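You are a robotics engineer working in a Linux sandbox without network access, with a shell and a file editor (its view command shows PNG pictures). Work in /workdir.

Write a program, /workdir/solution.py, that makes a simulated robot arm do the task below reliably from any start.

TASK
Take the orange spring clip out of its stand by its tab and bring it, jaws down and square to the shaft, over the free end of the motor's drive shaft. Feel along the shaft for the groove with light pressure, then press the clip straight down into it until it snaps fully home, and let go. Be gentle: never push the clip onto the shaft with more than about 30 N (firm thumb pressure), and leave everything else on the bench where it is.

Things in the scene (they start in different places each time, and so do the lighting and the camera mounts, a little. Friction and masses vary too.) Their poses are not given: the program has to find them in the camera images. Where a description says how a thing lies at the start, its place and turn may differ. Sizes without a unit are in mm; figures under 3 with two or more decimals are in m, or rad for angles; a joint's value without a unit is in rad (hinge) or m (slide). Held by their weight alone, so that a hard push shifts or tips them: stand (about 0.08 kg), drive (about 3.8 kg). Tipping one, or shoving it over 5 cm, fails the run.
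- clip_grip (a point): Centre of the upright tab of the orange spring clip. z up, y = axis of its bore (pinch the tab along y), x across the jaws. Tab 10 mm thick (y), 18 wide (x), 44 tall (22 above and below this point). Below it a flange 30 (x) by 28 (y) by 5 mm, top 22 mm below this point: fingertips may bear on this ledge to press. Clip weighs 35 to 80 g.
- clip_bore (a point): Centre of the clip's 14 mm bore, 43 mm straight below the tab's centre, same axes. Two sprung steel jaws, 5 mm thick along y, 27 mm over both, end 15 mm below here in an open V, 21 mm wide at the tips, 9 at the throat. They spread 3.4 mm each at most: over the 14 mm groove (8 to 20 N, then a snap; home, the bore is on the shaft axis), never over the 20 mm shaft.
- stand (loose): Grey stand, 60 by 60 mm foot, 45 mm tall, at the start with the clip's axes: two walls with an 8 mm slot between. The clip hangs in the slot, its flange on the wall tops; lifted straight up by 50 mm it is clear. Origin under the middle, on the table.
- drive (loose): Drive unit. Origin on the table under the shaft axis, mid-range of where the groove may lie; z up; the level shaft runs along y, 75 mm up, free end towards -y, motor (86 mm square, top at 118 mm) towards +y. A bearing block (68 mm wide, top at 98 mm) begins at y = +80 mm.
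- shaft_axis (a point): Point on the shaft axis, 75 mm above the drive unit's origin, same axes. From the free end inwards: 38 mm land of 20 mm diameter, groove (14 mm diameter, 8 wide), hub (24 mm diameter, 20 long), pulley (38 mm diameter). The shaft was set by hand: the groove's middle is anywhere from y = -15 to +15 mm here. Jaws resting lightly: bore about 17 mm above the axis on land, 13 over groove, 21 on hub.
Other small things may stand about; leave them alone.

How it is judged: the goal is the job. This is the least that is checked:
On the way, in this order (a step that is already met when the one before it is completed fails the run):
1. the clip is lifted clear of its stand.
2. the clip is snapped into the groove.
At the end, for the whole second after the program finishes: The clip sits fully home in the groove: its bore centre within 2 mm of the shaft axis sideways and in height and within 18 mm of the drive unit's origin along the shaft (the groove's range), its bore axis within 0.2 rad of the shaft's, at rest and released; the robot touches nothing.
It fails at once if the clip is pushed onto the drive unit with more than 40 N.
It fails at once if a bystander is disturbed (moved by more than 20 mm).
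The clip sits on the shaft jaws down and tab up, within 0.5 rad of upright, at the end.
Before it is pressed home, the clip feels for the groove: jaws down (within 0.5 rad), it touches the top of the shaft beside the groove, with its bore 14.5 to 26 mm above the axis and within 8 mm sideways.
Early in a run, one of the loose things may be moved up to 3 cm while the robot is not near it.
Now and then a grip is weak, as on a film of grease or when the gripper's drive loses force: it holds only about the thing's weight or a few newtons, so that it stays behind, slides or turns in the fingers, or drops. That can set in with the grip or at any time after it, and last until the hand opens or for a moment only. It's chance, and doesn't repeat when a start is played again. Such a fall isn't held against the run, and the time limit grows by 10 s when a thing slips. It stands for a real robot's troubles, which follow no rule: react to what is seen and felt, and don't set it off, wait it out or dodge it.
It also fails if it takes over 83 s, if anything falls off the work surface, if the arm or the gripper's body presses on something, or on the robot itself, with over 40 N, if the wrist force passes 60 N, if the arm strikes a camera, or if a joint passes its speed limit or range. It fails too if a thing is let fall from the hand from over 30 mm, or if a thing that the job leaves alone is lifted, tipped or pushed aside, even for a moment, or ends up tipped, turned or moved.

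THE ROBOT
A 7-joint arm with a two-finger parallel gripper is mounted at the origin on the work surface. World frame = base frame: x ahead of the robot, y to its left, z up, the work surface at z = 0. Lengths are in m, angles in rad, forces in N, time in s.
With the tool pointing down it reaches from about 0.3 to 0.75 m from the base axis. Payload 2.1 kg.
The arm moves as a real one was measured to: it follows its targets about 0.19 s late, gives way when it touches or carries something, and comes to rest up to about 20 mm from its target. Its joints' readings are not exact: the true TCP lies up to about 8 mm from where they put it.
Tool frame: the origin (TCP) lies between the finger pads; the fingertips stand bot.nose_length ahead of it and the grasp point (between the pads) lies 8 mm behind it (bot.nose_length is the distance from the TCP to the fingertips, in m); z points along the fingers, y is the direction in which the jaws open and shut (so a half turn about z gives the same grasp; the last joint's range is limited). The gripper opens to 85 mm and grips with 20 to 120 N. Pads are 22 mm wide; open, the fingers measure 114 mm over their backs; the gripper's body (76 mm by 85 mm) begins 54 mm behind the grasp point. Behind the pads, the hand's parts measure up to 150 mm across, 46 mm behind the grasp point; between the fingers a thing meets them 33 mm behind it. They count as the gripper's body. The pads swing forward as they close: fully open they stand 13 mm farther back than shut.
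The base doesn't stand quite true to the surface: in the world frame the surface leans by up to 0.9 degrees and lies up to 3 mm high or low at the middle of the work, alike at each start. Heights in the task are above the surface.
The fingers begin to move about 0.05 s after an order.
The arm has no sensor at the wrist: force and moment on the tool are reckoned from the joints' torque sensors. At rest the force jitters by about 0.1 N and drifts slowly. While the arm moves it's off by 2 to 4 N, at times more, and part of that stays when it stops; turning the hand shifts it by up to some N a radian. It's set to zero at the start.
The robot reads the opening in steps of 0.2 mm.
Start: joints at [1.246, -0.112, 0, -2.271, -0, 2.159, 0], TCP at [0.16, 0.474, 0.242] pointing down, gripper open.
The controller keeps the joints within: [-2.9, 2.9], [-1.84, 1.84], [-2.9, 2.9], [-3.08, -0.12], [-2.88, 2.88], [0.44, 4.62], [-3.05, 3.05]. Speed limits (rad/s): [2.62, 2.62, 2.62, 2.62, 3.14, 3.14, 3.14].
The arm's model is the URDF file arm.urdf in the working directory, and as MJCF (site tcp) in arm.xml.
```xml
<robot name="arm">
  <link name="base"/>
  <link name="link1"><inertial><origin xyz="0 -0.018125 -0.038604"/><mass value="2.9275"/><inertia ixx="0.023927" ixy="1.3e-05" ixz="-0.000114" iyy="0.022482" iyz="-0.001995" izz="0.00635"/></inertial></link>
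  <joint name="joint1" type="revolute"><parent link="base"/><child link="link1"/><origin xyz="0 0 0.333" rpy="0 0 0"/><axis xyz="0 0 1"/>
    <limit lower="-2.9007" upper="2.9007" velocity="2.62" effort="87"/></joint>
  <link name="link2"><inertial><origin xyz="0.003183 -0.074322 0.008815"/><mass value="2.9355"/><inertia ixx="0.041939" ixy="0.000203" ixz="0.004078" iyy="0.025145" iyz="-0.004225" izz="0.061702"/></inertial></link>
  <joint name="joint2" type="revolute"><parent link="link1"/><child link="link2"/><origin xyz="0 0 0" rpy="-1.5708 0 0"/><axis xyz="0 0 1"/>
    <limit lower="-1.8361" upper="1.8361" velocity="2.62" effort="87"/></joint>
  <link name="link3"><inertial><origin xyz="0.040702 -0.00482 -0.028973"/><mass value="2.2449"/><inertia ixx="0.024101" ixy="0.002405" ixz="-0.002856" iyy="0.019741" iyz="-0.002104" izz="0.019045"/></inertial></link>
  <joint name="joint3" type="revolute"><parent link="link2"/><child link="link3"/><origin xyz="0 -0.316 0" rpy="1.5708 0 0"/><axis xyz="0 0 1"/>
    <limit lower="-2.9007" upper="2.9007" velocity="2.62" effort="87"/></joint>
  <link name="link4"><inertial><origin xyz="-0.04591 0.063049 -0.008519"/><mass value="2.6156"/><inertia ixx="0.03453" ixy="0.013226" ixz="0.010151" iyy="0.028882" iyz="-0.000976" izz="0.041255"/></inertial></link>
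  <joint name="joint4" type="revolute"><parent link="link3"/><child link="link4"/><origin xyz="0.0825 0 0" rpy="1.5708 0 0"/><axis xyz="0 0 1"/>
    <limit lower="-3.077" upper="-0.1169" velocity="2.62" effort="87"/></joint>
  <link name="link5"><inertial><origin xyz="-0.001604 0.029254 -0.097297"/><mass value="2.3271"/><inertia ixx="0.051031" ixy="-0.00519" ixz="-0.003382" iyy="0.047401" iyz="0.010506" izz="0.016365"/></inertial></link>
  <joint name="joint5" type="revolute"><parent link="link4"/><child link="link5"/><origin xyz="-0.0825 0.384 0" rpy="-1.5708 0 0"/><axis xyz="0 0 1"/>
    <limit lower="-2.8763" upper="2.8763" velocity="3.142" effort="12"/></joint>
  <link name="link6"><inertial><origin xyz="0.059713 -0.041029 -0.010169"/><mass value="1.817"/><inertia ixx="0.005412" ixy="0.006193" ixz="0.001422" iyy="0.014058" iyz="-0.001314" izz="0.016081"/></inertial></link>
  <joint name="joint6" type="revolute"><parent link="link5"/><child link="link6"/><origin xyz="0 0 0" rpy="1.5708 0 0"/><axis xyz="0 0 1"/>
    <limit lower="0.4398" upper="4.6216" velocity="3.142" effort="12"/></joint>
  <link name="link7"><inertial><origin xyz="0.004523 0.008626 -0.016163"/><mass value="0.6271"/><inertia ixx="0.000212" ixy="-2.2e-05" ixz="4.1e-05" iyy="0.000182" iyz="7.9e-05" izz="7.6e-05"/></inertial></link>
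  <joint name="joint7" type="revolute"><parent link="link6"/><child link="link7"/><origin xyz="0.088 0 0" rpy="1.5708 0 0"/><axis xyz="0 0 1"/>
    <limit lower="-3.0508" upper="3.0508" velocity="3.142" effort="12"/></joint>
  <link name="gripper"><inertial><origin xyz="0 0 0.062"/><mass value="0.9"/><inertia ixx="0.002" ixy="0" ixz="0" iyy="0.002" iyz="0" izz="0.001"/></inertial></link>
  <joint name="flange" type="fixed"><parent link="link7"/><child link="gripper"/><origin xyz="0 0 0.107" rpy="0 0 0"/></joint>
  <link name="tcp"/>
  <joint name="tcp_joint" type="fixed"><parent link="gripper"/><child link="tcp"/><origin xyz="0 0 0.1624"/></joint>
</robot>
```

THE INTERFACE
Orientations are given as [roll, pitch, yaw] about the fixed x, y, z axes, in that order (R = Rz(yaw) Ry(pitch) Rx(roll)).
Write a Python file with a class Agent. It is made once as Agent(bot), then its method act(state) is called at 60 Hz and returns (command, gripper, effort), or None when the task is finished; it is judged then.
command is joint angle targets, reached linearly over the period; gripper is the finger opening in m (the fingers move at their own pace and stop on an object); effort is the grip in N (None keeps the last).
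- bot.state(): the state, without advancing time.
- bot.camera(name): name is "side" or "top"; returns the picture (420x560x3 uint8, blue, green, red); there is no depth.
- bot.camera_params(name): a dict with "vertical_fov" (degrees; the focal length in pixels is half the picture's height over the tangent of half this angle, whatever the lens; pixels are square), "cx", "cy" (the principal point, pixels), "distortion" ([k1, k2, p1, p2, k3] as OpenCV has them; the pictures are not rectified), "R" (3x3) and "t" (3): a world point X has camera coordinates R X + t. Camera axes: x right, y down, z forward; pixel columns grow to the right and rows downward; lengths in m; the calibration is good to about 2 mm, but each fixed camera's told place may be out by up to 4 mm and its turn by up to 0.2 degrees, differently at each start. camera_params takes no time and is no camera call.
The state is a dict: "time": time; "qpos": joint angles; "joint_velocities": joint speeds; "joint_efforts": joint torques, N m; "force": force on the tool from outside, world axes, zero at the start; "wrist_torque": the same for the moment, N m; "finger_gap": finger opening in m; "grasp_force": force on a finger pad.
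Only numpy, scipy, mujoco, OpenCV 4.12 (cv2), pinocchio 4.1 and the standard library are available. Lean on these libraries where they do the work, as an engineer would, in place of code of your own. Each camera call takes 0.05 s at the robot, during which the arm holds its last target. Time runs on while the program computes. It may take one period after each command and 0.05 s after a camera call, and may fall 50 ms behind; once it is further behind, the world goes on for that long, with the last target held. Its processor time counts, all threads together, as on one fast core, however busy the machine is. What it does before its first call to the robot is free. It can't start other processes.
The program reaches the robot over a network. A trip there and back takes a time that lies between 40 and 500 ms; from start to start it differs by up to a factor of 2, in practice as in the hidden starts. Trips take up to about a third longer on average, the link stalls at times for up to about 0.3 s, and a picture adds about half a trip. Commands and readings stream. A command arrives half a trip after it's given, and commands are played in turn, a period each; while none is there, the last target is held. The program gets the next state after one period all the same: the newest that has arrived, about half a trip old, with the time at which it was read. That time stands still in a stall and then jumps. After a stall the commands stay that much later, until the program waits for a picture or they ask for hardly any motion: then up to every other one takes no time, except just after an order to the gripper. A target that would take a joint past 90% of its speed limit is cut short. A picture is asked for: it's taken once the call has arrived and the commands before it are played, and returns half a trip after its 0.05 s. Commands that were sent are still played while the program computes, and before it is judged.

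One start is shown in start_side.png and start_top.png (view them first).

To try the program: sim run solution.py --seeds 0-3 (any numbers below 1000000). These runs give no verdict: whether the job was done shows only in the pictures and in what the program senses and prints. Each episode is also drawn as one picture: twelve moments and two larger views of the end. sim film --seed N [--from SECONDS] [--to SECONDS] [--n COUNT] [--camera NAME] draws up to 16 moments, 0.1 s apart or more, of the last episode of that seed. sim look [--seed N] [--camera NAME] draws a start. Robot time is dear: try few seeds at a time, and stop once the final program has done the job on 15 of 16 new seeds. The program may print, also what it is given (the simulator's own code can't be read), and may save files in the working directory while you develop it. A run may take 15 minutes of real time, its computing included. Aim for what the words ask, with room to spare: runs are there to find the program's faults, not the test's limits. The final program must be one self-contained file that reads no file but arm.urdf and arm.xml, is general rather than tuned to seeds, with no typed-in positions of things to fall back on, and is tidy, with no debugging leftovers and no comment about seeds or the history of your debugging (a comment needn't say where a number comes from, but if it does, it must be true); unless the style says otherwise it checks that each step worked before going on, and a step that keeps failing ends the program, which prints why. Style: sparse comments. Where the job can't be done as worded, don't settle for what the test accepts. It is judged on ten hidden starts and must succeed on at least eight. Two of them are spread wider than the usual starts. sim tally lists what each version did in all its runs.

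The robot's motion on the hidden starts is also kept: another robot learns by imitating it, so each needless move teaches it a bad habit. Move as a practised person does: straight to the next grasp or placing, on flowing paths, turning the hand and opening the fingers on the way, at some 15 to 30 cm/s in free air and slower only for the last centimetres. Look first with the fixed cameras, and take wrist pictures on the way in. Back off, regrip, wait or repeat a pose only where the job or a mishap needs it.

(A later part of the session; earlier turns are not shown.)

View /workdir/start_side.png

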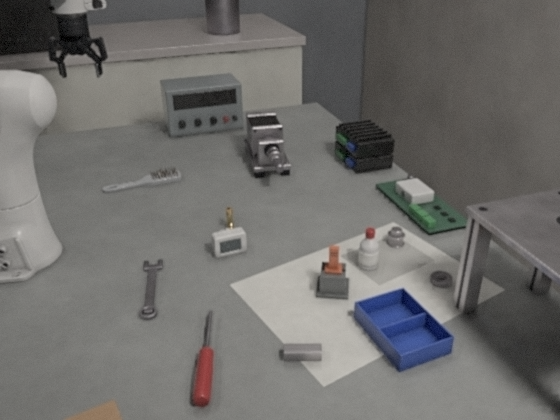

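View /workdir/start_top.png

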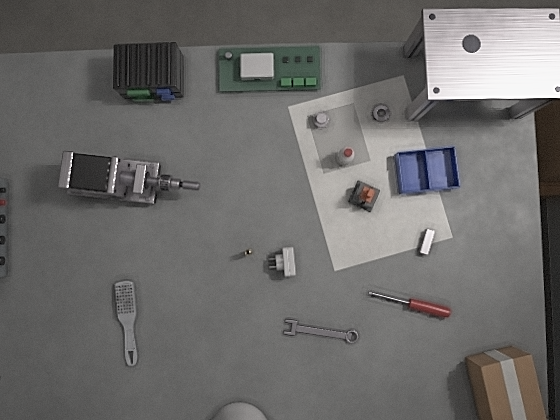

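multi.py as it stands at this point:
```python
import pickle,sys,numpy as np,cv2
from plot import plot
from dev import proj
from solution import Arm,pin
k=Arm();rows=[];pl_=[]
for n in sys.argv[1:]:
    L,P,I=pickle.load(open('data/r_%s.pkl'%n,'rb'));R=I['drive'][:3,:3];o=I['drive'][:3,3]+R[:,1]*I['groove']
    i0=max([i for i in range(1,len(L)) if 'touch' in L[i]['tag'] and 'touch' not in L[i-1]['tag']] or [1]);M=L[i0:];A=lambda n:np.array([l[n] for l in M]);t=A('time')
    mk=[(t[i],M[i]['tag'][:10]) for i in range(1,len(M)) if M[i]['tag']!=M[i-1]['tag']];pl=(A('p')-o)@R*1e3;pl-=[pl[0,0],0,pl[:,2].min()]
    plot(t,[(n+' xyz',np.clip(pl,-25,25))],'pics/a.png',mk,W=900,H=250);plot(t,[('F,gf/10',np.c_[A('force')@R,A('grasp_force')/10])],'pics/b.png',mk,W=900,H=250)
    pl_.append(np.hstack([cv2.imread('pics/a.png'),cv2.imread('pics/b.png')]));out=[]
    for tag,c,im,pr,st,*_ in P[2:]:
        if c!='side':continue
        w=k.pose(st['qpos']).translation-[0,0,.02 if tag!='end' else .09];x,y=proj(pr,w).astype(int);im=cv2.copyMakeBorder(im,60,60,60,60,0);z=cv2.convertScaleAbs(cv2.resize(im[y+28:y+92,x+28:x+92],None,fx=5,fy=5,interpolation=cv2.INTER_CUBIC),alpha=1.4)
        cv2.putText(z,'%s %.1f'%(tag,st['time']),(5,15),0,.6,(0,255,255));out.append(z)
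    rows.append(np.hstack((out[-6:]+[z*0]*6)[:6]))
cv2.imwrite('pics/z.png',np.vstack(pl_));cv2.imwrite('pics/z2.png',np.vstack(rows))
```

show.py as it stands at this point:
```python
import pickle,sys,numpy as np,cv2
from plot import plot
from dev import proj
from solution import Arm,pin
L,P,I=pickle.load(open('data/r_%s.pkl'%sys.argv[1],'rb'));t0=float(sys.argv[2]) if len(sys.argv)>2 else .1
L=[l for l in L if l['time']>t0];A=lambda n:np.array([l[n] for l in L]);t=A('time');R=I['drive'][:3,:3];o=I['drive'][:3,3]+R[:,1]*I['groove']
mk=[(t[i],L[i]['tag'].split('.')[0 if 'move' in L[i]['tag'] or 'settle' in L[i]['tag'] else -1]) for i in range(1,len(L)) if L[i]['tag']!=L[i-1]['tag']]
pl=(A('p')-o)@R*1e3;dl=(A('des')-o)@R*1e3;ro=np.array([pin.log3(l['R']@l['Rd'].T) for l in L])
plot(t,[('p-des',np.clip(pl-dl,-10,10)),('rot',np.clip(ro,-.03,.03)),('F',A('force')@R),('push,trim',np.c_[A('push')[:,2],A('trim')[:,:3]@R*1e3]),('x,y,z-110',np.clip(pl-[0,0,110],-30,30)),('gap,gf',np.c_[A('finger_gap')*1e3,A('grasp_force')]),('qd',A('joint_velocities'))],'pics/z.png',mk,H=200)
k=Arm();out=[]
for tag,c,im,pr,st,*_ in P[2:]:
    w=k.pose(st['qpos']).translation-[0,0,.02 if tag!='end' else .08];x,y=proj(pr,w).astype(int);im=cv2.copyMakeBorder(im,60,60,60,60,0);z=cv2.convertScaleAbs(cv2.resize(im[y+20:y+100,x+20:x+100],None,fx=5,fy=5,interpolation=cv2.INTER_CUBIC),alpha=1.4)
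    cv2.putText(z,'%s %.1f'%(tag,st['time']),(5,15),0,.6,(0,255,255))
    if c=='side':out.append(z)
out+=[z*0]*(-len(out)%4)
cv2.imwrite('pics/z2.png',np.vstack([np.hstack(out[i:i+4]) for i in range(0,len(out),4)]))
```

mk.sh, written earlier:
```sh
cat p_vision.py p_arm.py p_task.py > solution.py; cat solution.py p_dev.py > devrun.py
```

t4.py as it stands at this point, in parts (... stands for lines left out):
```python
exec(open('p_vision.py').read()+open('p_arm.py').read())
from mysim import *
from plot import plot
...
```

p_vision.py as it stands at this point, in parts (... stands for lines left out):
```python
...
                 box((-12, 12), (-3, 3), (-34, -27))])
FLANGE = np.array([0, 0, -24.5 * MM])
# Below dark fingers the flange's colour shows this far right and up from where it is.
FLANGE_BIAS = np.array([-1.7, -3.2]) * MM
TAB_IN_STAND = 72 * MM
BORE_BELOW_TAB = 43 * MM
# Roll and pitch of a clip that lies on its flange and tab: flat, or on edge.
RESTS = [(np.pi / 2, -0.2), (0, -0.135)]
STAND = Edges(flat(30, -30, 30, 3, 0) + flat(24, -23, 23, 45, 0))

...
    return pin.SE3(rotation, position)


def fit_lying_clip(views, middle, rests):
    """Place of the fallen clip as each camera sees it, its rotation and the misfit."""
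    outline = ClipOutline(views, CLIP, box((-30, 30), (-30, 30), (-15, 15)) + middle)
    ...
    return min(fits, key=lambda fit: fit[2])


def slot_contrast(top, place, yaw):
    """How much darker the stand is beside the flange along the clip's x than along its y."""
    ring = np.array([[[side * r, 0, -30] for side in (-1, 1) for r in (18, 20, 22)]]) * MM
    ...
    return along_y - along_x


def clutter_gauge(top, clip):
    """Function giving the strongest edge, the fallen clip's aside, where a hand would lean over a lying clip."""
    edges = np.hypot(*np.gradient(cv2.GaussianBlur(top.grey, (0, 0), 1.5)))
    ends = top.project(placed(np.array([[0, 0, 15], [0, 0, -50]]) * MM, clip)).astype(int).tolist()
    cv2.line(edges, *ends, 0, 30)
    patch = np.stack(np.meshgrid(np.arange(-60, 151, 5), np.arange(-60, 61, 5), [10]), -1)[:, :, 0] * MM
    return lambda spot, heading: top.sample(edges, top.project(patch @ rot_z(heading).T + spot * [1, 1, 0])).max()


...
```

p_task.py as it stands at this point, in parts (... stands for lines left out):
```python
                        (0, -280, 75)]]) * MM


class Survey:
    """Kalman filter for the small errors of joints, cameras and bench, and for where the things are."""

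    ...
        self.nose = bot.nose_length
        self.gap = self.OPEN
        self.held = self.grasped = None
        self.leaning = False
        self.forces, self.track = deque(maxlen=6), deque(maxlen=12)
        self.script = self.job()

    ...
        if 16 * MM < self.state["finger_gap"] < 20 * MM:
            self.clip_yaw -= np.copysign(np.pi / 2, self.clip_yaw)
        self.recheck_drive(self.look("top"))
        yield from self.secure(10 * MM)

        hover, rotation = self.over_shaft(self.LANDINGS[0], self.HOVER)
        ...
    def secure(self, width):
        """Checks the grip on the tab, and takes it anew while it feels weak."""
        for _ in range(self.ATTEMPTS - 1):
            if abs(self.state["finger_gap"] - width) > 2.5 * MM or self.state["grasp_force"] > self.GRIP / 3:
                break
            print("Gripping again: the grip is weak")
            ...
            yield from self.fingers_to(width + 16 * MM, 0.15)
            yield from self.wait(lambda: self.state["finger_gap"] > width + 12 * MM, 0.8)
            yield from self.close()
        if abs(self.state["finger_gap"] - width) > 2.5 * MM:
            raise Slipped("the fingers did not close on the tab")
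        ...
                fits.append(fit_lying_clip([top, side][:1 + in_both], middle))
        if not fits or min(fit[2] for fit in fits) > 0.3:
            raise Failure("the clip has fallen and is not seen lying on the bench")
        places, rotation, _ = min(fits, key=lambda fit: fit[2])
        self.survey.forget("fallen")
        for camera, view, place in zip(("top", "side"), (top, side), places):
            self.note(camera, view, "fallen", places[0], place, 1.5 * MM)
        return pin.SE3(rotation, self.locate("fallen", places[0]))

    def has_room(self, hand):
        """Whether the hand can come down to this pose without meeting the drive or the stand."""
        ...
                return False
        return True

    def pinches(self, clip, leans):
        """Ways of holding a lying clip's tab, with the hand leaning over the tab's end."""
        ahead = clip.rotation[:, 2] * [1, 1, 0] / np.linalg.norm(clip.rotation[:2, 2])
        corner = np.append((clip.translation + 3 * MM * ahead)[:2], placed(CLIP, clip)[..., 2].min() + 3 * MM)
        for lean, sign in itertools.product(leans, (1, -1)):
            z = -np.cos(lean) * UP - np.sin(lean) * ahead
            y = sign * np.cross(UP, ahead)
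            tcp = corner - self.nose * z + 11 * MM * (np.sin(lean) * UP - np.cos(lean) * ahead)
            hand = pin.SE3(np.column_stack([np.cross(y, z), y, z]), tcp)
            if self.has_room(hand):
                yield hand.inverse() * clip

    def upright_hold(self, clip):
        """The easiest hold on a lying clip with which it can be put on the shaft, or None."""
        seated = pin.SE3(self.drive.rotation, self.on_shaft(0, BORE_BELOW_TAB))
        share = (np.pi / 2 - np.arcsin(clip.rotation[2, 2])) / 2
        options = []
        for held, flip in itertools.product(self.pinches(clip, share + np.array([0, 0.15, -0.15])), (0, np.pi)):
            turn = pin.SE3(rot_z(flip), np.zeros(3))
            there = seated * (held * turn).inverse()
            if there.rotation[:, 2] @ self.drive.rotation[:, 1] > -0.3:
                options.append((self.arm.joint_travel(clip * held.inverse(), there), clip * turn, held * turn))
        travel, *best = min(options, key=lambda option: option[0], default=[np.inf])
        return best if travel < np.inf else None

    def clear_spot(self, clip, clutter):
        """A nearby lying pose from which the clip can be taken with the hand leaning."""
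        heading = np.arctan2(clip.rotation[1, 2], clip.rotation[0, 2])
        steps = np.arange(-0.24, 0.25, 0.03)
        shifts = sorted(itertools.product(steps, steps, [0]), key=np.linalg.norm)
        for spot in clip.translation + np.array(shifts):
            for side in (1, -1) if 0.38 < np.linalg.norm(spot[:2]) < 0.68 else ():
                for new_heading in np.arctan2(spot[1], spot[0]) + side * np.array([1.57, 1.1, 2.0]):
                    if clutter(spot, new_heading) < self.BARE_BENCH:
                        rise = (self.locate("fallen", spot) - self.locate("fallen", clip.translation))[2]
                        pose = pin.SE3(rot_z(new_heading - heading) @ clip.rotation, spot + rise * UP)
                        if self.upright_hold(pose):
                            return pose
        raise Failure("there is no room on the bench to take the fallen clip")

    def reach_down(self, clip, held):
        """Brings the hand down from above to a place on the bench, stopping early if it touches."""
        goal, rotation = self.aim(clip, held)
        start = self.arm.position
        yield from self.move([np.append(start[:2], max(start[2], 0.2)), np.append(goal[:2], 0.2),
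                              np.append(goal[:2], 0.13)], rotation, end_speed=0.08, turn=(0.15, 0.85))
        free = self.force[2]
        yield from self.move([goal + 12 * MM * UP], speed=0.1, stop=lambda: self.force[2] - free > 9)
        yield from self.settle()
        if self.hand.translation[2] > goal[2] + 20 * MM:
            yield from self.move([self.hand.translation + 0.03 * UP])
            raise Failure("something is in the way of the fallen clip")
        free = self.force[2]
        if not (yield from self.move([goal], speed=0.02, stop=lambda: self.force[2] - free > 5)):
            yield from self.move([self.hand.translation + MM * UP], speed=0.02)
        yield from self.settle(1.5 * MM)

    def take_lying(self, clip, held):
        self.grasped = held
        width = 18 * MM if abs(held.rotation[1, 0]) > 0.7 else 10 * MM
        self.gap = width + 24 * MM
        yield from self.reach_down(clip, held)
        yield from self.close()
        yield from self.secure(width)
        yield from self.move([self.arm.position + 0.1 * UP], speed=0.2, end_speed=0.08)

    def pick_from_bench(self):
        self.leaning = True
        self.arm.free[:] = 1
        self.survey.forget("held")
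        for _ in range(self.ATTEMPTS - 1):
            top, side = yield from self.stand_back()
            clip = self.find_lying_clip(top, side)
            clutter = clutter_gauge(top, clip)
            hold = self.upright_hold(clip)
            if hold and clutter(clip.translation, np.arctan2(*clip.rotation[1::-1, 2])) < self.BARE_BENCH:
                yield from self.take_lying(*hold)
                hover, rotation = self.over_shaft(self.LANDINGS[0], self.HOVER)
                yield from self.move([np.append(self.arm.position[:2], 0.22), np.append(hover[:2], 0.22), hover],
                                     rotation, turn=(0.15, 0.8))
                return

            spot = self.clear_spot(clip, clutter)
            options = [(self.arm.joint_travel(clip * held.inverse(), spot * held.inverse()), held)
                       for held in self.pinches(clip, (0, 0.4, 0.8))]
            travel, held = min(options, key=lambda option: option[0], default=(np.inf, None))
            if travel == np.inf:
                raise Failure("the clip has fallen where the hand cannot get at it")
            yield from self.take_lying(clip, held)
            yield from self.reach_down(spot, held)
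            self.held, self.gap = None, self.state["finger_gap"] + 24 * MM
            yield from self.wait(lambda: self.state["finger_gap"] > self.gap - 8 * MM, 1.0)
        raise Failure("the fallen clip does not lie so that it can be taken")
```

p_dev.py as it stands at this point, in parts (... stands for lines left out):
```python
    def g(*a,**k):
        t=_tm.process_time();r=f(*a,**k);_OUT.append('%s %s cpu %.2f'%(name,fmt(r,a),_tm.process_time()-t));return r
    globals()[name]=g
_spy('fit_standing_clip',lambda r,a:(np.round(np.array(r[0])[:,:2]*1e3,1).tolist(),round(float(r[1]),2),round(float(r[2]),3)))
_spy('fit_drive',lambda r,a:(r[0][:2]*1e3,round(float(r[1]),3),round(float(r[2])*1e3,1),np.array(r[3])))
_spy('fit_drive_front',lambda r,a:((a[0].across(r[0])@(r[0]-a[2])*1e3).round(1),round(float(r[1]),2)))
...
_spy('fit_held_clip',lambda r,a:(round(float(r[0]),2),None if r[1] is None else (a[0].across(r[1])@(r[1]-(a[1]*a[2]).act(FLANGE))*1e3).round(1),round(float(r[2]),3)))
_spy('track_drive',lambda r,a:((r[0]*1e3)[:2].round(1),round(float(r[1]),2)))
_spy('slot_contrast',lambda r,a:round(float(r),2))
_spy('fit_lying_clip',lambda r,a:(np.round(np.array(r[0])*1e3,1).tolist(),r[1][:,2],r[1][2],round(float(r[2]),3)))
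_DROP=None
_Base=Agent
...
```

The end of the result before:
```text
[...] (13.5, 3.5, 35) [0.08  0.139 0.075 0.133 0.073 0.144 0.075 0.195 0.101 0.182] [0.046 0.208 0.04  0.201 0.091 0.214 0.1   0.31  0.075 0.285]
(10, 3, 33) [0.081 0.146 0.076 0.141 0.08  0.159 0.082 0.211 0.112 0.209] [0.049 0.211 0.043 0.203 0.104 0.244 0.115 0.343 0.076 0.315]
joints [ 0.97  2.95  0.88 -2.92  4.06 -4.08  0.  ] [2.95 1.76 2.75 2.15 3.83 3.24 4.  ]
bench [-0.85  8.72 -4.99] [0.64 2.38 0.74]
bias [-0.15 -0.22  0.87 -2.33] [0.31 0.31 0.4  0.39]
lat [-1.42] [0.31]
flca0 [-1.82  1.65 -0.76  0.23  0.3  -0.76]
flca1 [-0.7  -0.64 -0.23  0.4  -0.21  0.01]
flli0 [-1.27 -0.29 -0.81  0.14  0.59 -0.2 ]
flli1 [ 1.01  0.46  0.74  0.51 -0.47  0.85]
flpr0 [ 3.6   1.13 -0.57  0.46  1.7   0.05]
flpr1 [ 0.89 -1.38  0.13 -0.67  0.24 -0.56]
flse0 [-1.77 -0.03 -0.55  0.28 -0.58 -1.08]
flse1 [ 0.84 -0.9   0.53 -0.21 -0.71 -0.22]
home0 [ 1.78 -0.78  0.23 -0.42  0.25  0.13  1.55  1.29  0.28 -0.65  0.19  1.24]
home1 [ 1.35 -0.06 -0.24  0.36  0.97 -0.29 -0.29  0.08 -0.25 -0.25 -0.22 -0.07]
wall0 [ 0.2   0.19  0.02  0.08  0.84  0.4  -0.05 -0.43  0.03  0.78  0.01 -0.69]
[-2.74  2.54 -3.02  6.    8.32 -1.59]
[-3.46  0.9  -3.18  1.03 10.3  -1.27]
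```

```bash
cd /workdir; python - <<'E'
def sub(s,a,b):
    assert a in s,a
    return s.replace(a,b)
s=open('p_vision.py').read()
s=sub(s,"[-1.7, -3.2]","[-1.7, -2.2]")
s=sub(s,"# Roll and pitch of a clip that lies on its flange and tab: flat, or on edge.\nRESTS = [(np.pi / 2, -0.2), (0, -0.135)]","# Roll and pitch of a fallen clip, which rests on its flange and the end of its tab.\nFLAT, ON_EDGE = (np.pi / 2, -0.2), (0, -0.135)")
a=s.index("def fit_lying_clip");b=s.index("def slot_contrast")
s=s[:a]+'''def fit_lying_clip(views, middle):
    """Middle of the fallen clip as each camera sees it, its heading and the misfit; flat and on edge look alike."""
    outline = ClipOutline(views, CLIP, box((-30, 30), (-30, 30), (-15, 15)) + middle)
    shifts, headings = outline.unshifted, np.arange(0, 2 * np.pi, 0.2)
    for step in (0.1, 0.03, 0):
        heading = min(headings, key=lambda heading: outline.misfit(shifts, lying(middle, heading, FLAT)))
        shifts = outline.centre(shifts, lying(middle, heading, FLAT))
        headings = heading + step * np.arange(-3, 4)
    places = [middle + np.append(shift, 0) for shift in shifts.reshape(-1, 2)]
    return places, heading, outline.misfit(shifts, lying(middle, heading, FLAT))


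'''+s[b:]
s=sub(s,'''def clutter_gauge(top, clip):''','''def clutter_gauge(top, middle, heading):''').replace("placed(np.array([[0, 0, 15], [0, 0, -50]]) * MM, clip)","middle + np.outer([24, -41], rot_z(heading)[:, 0]) * MM")
s=sub(s,"lambda spot, heading: top.sample(edges, top.project(patch @ rot_z(heading).T","lambda spot, yaw: top.sample(edges, top.project(patch @ rot_z(yaw).T")
open('p_vision.py','w').write(s)

s=open('p_task.py').read()
s=sub(s,"        self.leaning = False\n","        self.leaning, self.rest = False, FLAT\n")
s=sub(s,'''        places, rotation, _ = min''','''        places, heading, _ = min''')
s=sub(s,'''        return pin.SE3(rotation, self.locate("fallen", places[0]))
''','''        return self.locate("fallen", places[0]), heading

    def fallen_pose(self, middle, heading):
        clip = lying(middle, heading, self.rest)
        clip.translation[2] = self.locate("fallen", clip.translation)[2]
        return clip
''')
a=s.index("    def pinches(")
s=s[:a]+'''    def pinches(self, clip, leans):
        """Hand poses that hold a lying clip's tab, the hand leaning over the tab's end by the given angles."""
        ahead = clip.rotation[:, 2] * [1, 1, 0] / np.linalg.norm(clip.rotation[:2, 2])
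        below_tab = np.append(clip.translation[:2], placed(CLIP, clip)[..., 2].min())
        for lean, sign in itertools.product(leans, (1, -1)):
            tips = below_tab + ((2 + 11 * max(0, -lean)) * ahead + (2.5 + 11 * abs(np.sin(lean))) * UP) * MM
            z, y = -np.cos(lean) * UP - np.sin(lean) * ahead, sign * np.cross(UP, ahead)
            hand = pin.SE3(np.column_stack([np.cross(y, z), y, z]), tips - self.nose * z)
            if self.has_room(hand):
                yield hand

    def to_shaft(self, clip, hand):
        """Joint travel to this hold and on to the shaft, and the hold with the clip the easier way round."""
        seated = pin.SE3(self.drive.rotation, self.on_shaft(0, BORE_BELOW_TAB))
        options = []
        for flip in (0, np.pi):
            held = hand.inverse() * clip * pin.SE3(rot_z(flip), np.zeros(3))
            there = seated * held.inverse()
            over_motor = there.rotation[:, 2] @ self.drive.rotation[:, 1] < -0.3
            options.append((np.inf if over_motor else self.arm.joint_travel(hand, there), held))
        return min(options, key=lambda option: option[0])

    def upright_pinch(self, clip):
        """The easiest pinch with which a lying clip can be put on the shaft, or None."""
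        half = (np.pi / 2 - np.arcsin(clip.rotation[2, 2])) / 2
        return easiest(self.pinches(clip, half + np.array([0, 0.15, -0.15])), lambda hand: self.to_shaft(clip, hand)[0])

    def clear_spot(self, middle, clutter):
        """A nearby place and heading from which a lying clip can be taken with the hand leaning."""
        steps = np.arange(-0.24, 0.25, 0.03)
        for spot in middle + np.array(sorted(itertools.product(steps, steps, [0]), key=np.linalg.norm)):
            if 0.38 < np.linalg.norm(spot[:2]) < 0.68:
                for heading in np.arctan2(spot[1], spot[0]) + np.array([1.57, -1.57, 1.1, -1.1, 2, -2]):
                    if clutter(spot, heading) < 0.8 * self.BARE_BENCH \\
                            and self.upright_pinch(self.fallen_pose(spot, heading)) is not None:
                        return spot, heading
        raise Failure("there is no room on the bench to take the fallen clip")

    def reach_down(self, hand):
        """Brings the hand from above to a pose on the bench, stopping early if it touches."""
        goal, rotation = self.aim(hand, pin.SE3.Identity())
        start = self.arm.position
        yield from self.move([np.append(start[:2], max(start[2], 0.18)), np.append(goal[:2], 0.18),
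                              np.append(goal[:2], 0.1)], rotation, end_speed=0.08, turn=(0.2, 0.85))
        for height, speed, limit in ((10 * MM, 0.08, 9), (0, 0.02, 5)):
            free = self.force[2]
            if not (yield from self.move([goal + height * UP], speed=speed, end_speed=0.02 * (height > 0),
                                         stop=lambda: self.force[2] - free > limit)):
                yield from self.move([self.hand.translation + MM * UP], speed=0.05)
                break
        yield from self.settle(1.5 * MM)
        if self.hand.translation[2] > goal[2] + 7 * MM:
            raise Slipped("something is in the way on the bench")

    def take_lying(self, middle, heading, hand):
        """Pinches the lying clip and lifts it; the width between the fingers tells which way it lay."""
        self.gap = 42 * MM
        yield from self.reach_down(hand)
        yield from self.close()
        self.rest, width = (FLAT, 17 * MM) if self.state["finger_gap"] > 13 * MM else (ON_EDGE, 9.5 * MM)
        clip = self.fallen_pose(middle, heading)
        travel, self.grasped = self.to_shaft(clip, hand)
        yield from self.secure(width)
        return clip, travel < np.inf

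    def pick_from_bench(self):
        self.leaning = True
        self.arm.free[:] = 1
        self.survey.forget("held")
        top, side = yield from self.stand_back()
        middle, heading = self.find_lying_clip(top, side)
        clutter = clutter_gauge(top, middle, heading)
        clip = self.fallen_pose(middle, heading)
        hand = self.upright_pinch(clip) if clutter(middle, heading) < self.BARE_BENCH else None

        if hand is None:
            spot, new_heading = self.clear_spot(middle, clutter)
            shift = self.fallen_pose(spot, new_heading) * clip.inverse()
            hand = easiest(self.pinches(clip, (0, 0.4, -0.4, 0.8, -0.7)),
                           lambda hand: self.arm.joint_travel(hand, shift * hand) + 3 * (1 + hand.rotation[2, 2]))
            if hand is None:
                raise Failure("the clip has fallen where the hand cannot get at it")
            yield from self.take_lying(middle, heading, hand)
            yield from self.reach_down(shift * hand)
            self.held, self.gap = None, 42 * MM
            yield from self.wait(lambda: self.state["finger_gap"] > 34 * MM, 1.0)
            middle, heading = self.find_lying_clip(*(yield from self.stand_back()))
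            hand = self.upright_pinch(self.fallen_pose(middle, heading))
            if hand is None:
                raise Slipped("the clip does not lie so that it can be taken")

        if not (yield from self.take_lying(middle, heading, hand)):
            raise Slipped("the shaft is out of reach with this hold")
        hover, rotation = self.over_shaft(self.LANDINGS[0], self.HOVER)
        yield from self.move([np.append(self.arm.position[:2], 0.22), np.append(hover[:2], 0.22), hover],
                             rotation, turn=(0.3, 0.85))
'''
s=sub(s,"        return clip, travel < np.inf","        return travel < np.inf")
s=sub(s,"class Survey:",'''def easiest(options, effort):
    """The option that takes the least effort, or None if none can be done."""
    least, best = min(((effort(option), option) for option in options), key=lambda pair: pair[0], default=(np.inf, None))
    return best if least < np.inf else None


class Survey:''')
s=s.replace("- width) > 2.5 * MM","- width) > 3.5 * MM").replace("self.secure(10 * MM)","self.secure(9.5 * MM)")
open('p_task.py','w').write(s)
s=open('p_dev.py').read()
s=sub(s,"r[1][:,2],r[1][2],","round(float(r[1]),2),")
open('p_dev.py','w').write(s)
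E
sh mk.sh; sed 's/^_DROP=None/_DROP=70/' devrun.py > droprun.py; sim run droprun.py --seeds 21-23 | tee o2.txt | egrep -v 'fit_(dr|st|fi)|slot|track'
```

```text
seed 21: ran (48.58 s, 2.03 s of it while the program computed)
  peaks (forces smoothed over 0.04 s; joint_speed as a share of its limit): {'wrist_N': 5.84, 'joint_speed': 0.86}
  printed:
    Trying again: the clip slid out of the fingers
    11.2 fit_lying_clip ([[485.5, -176.0, 12.0], [478.3, -189.2, 12.0]], 3.9, 0.094) cpu 0.21
    Trying again: the clip slid out of the fingers
    20.2 fit_lying_clip ([[477.6, -175.6, 12.0], [470.7, -188.7, 12.0]], 3.77, 0.101) cpu 0.26
    32.5 fit_lying_clip ([[538.4, -113.4, 12.0], [531.5, -121.8, 12.0]], 1.77, 0.11) cpu 0.20
    The clip is home.
    log 333447606
seed 22: ran (39.97 s, 1.57 s of it while the program computed)
  peaks (forces smoothed over 0.04 s; joint_speed as a share of its limit): {'wrist_N': 9.55, 'joint_speed': 0.52}
  printed:
    Trying again: the clip slid out of the fingers
    12.3 fit_lying_clip ([[671.5, -132.1, 12.0], [675.1, -125.3, 12.0]], 0.46, 0.073) cpu 0.19
    24.1 fit_lying_clip ([[639.0, -99.9, 12.0], [641.9, -88.8, 12.0]], 1.47, 0.093) cpu 0.22
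    The clip is home.
    log 752950471
seed 23: ran (42.96 s, 1.27 s of it while the program computed)
  peaks (forces smoothed over 0.04 s; joint_speed as a share of its limit): {'wrist_N': 8.3, 'joint_speed': 0.84}
  printed:
    Trying again: the clip slid out of the fingers
    11.4 fit_lying_clip ([[723.7, -48.0, 12.0], [716.5, -50.6, 12.0]], 4.23, 0.106) cpu 0.15
    26.0 fit_lying_clip ([[482.0, 67.3, 12.0], [474.8, 67.3, 12.0]], 1.7, 0.101) cpu 0.22
    The clip is home.
    log 355938379
seed 21 drawn, picture: /workdir/pics/film_36_21.png
seed 22 drawn, picture: /workdir/pics/film_36_22.png
seed 23 drawn, picture: /workdir/pics/film_36_23.png
3 run
```

View /workdir/pics/film_36_21.png

```bash
cd /workdir; python multi.py 333447606 752950471 355938379; cp pics/z.png pics/z3.png; cp pics/z2.png pics/z4.png; python show.py 333447606 9
```

View /workdir/pics/z.png

View /workdir/pics/z3.png

View /workdir/pics/z4.png

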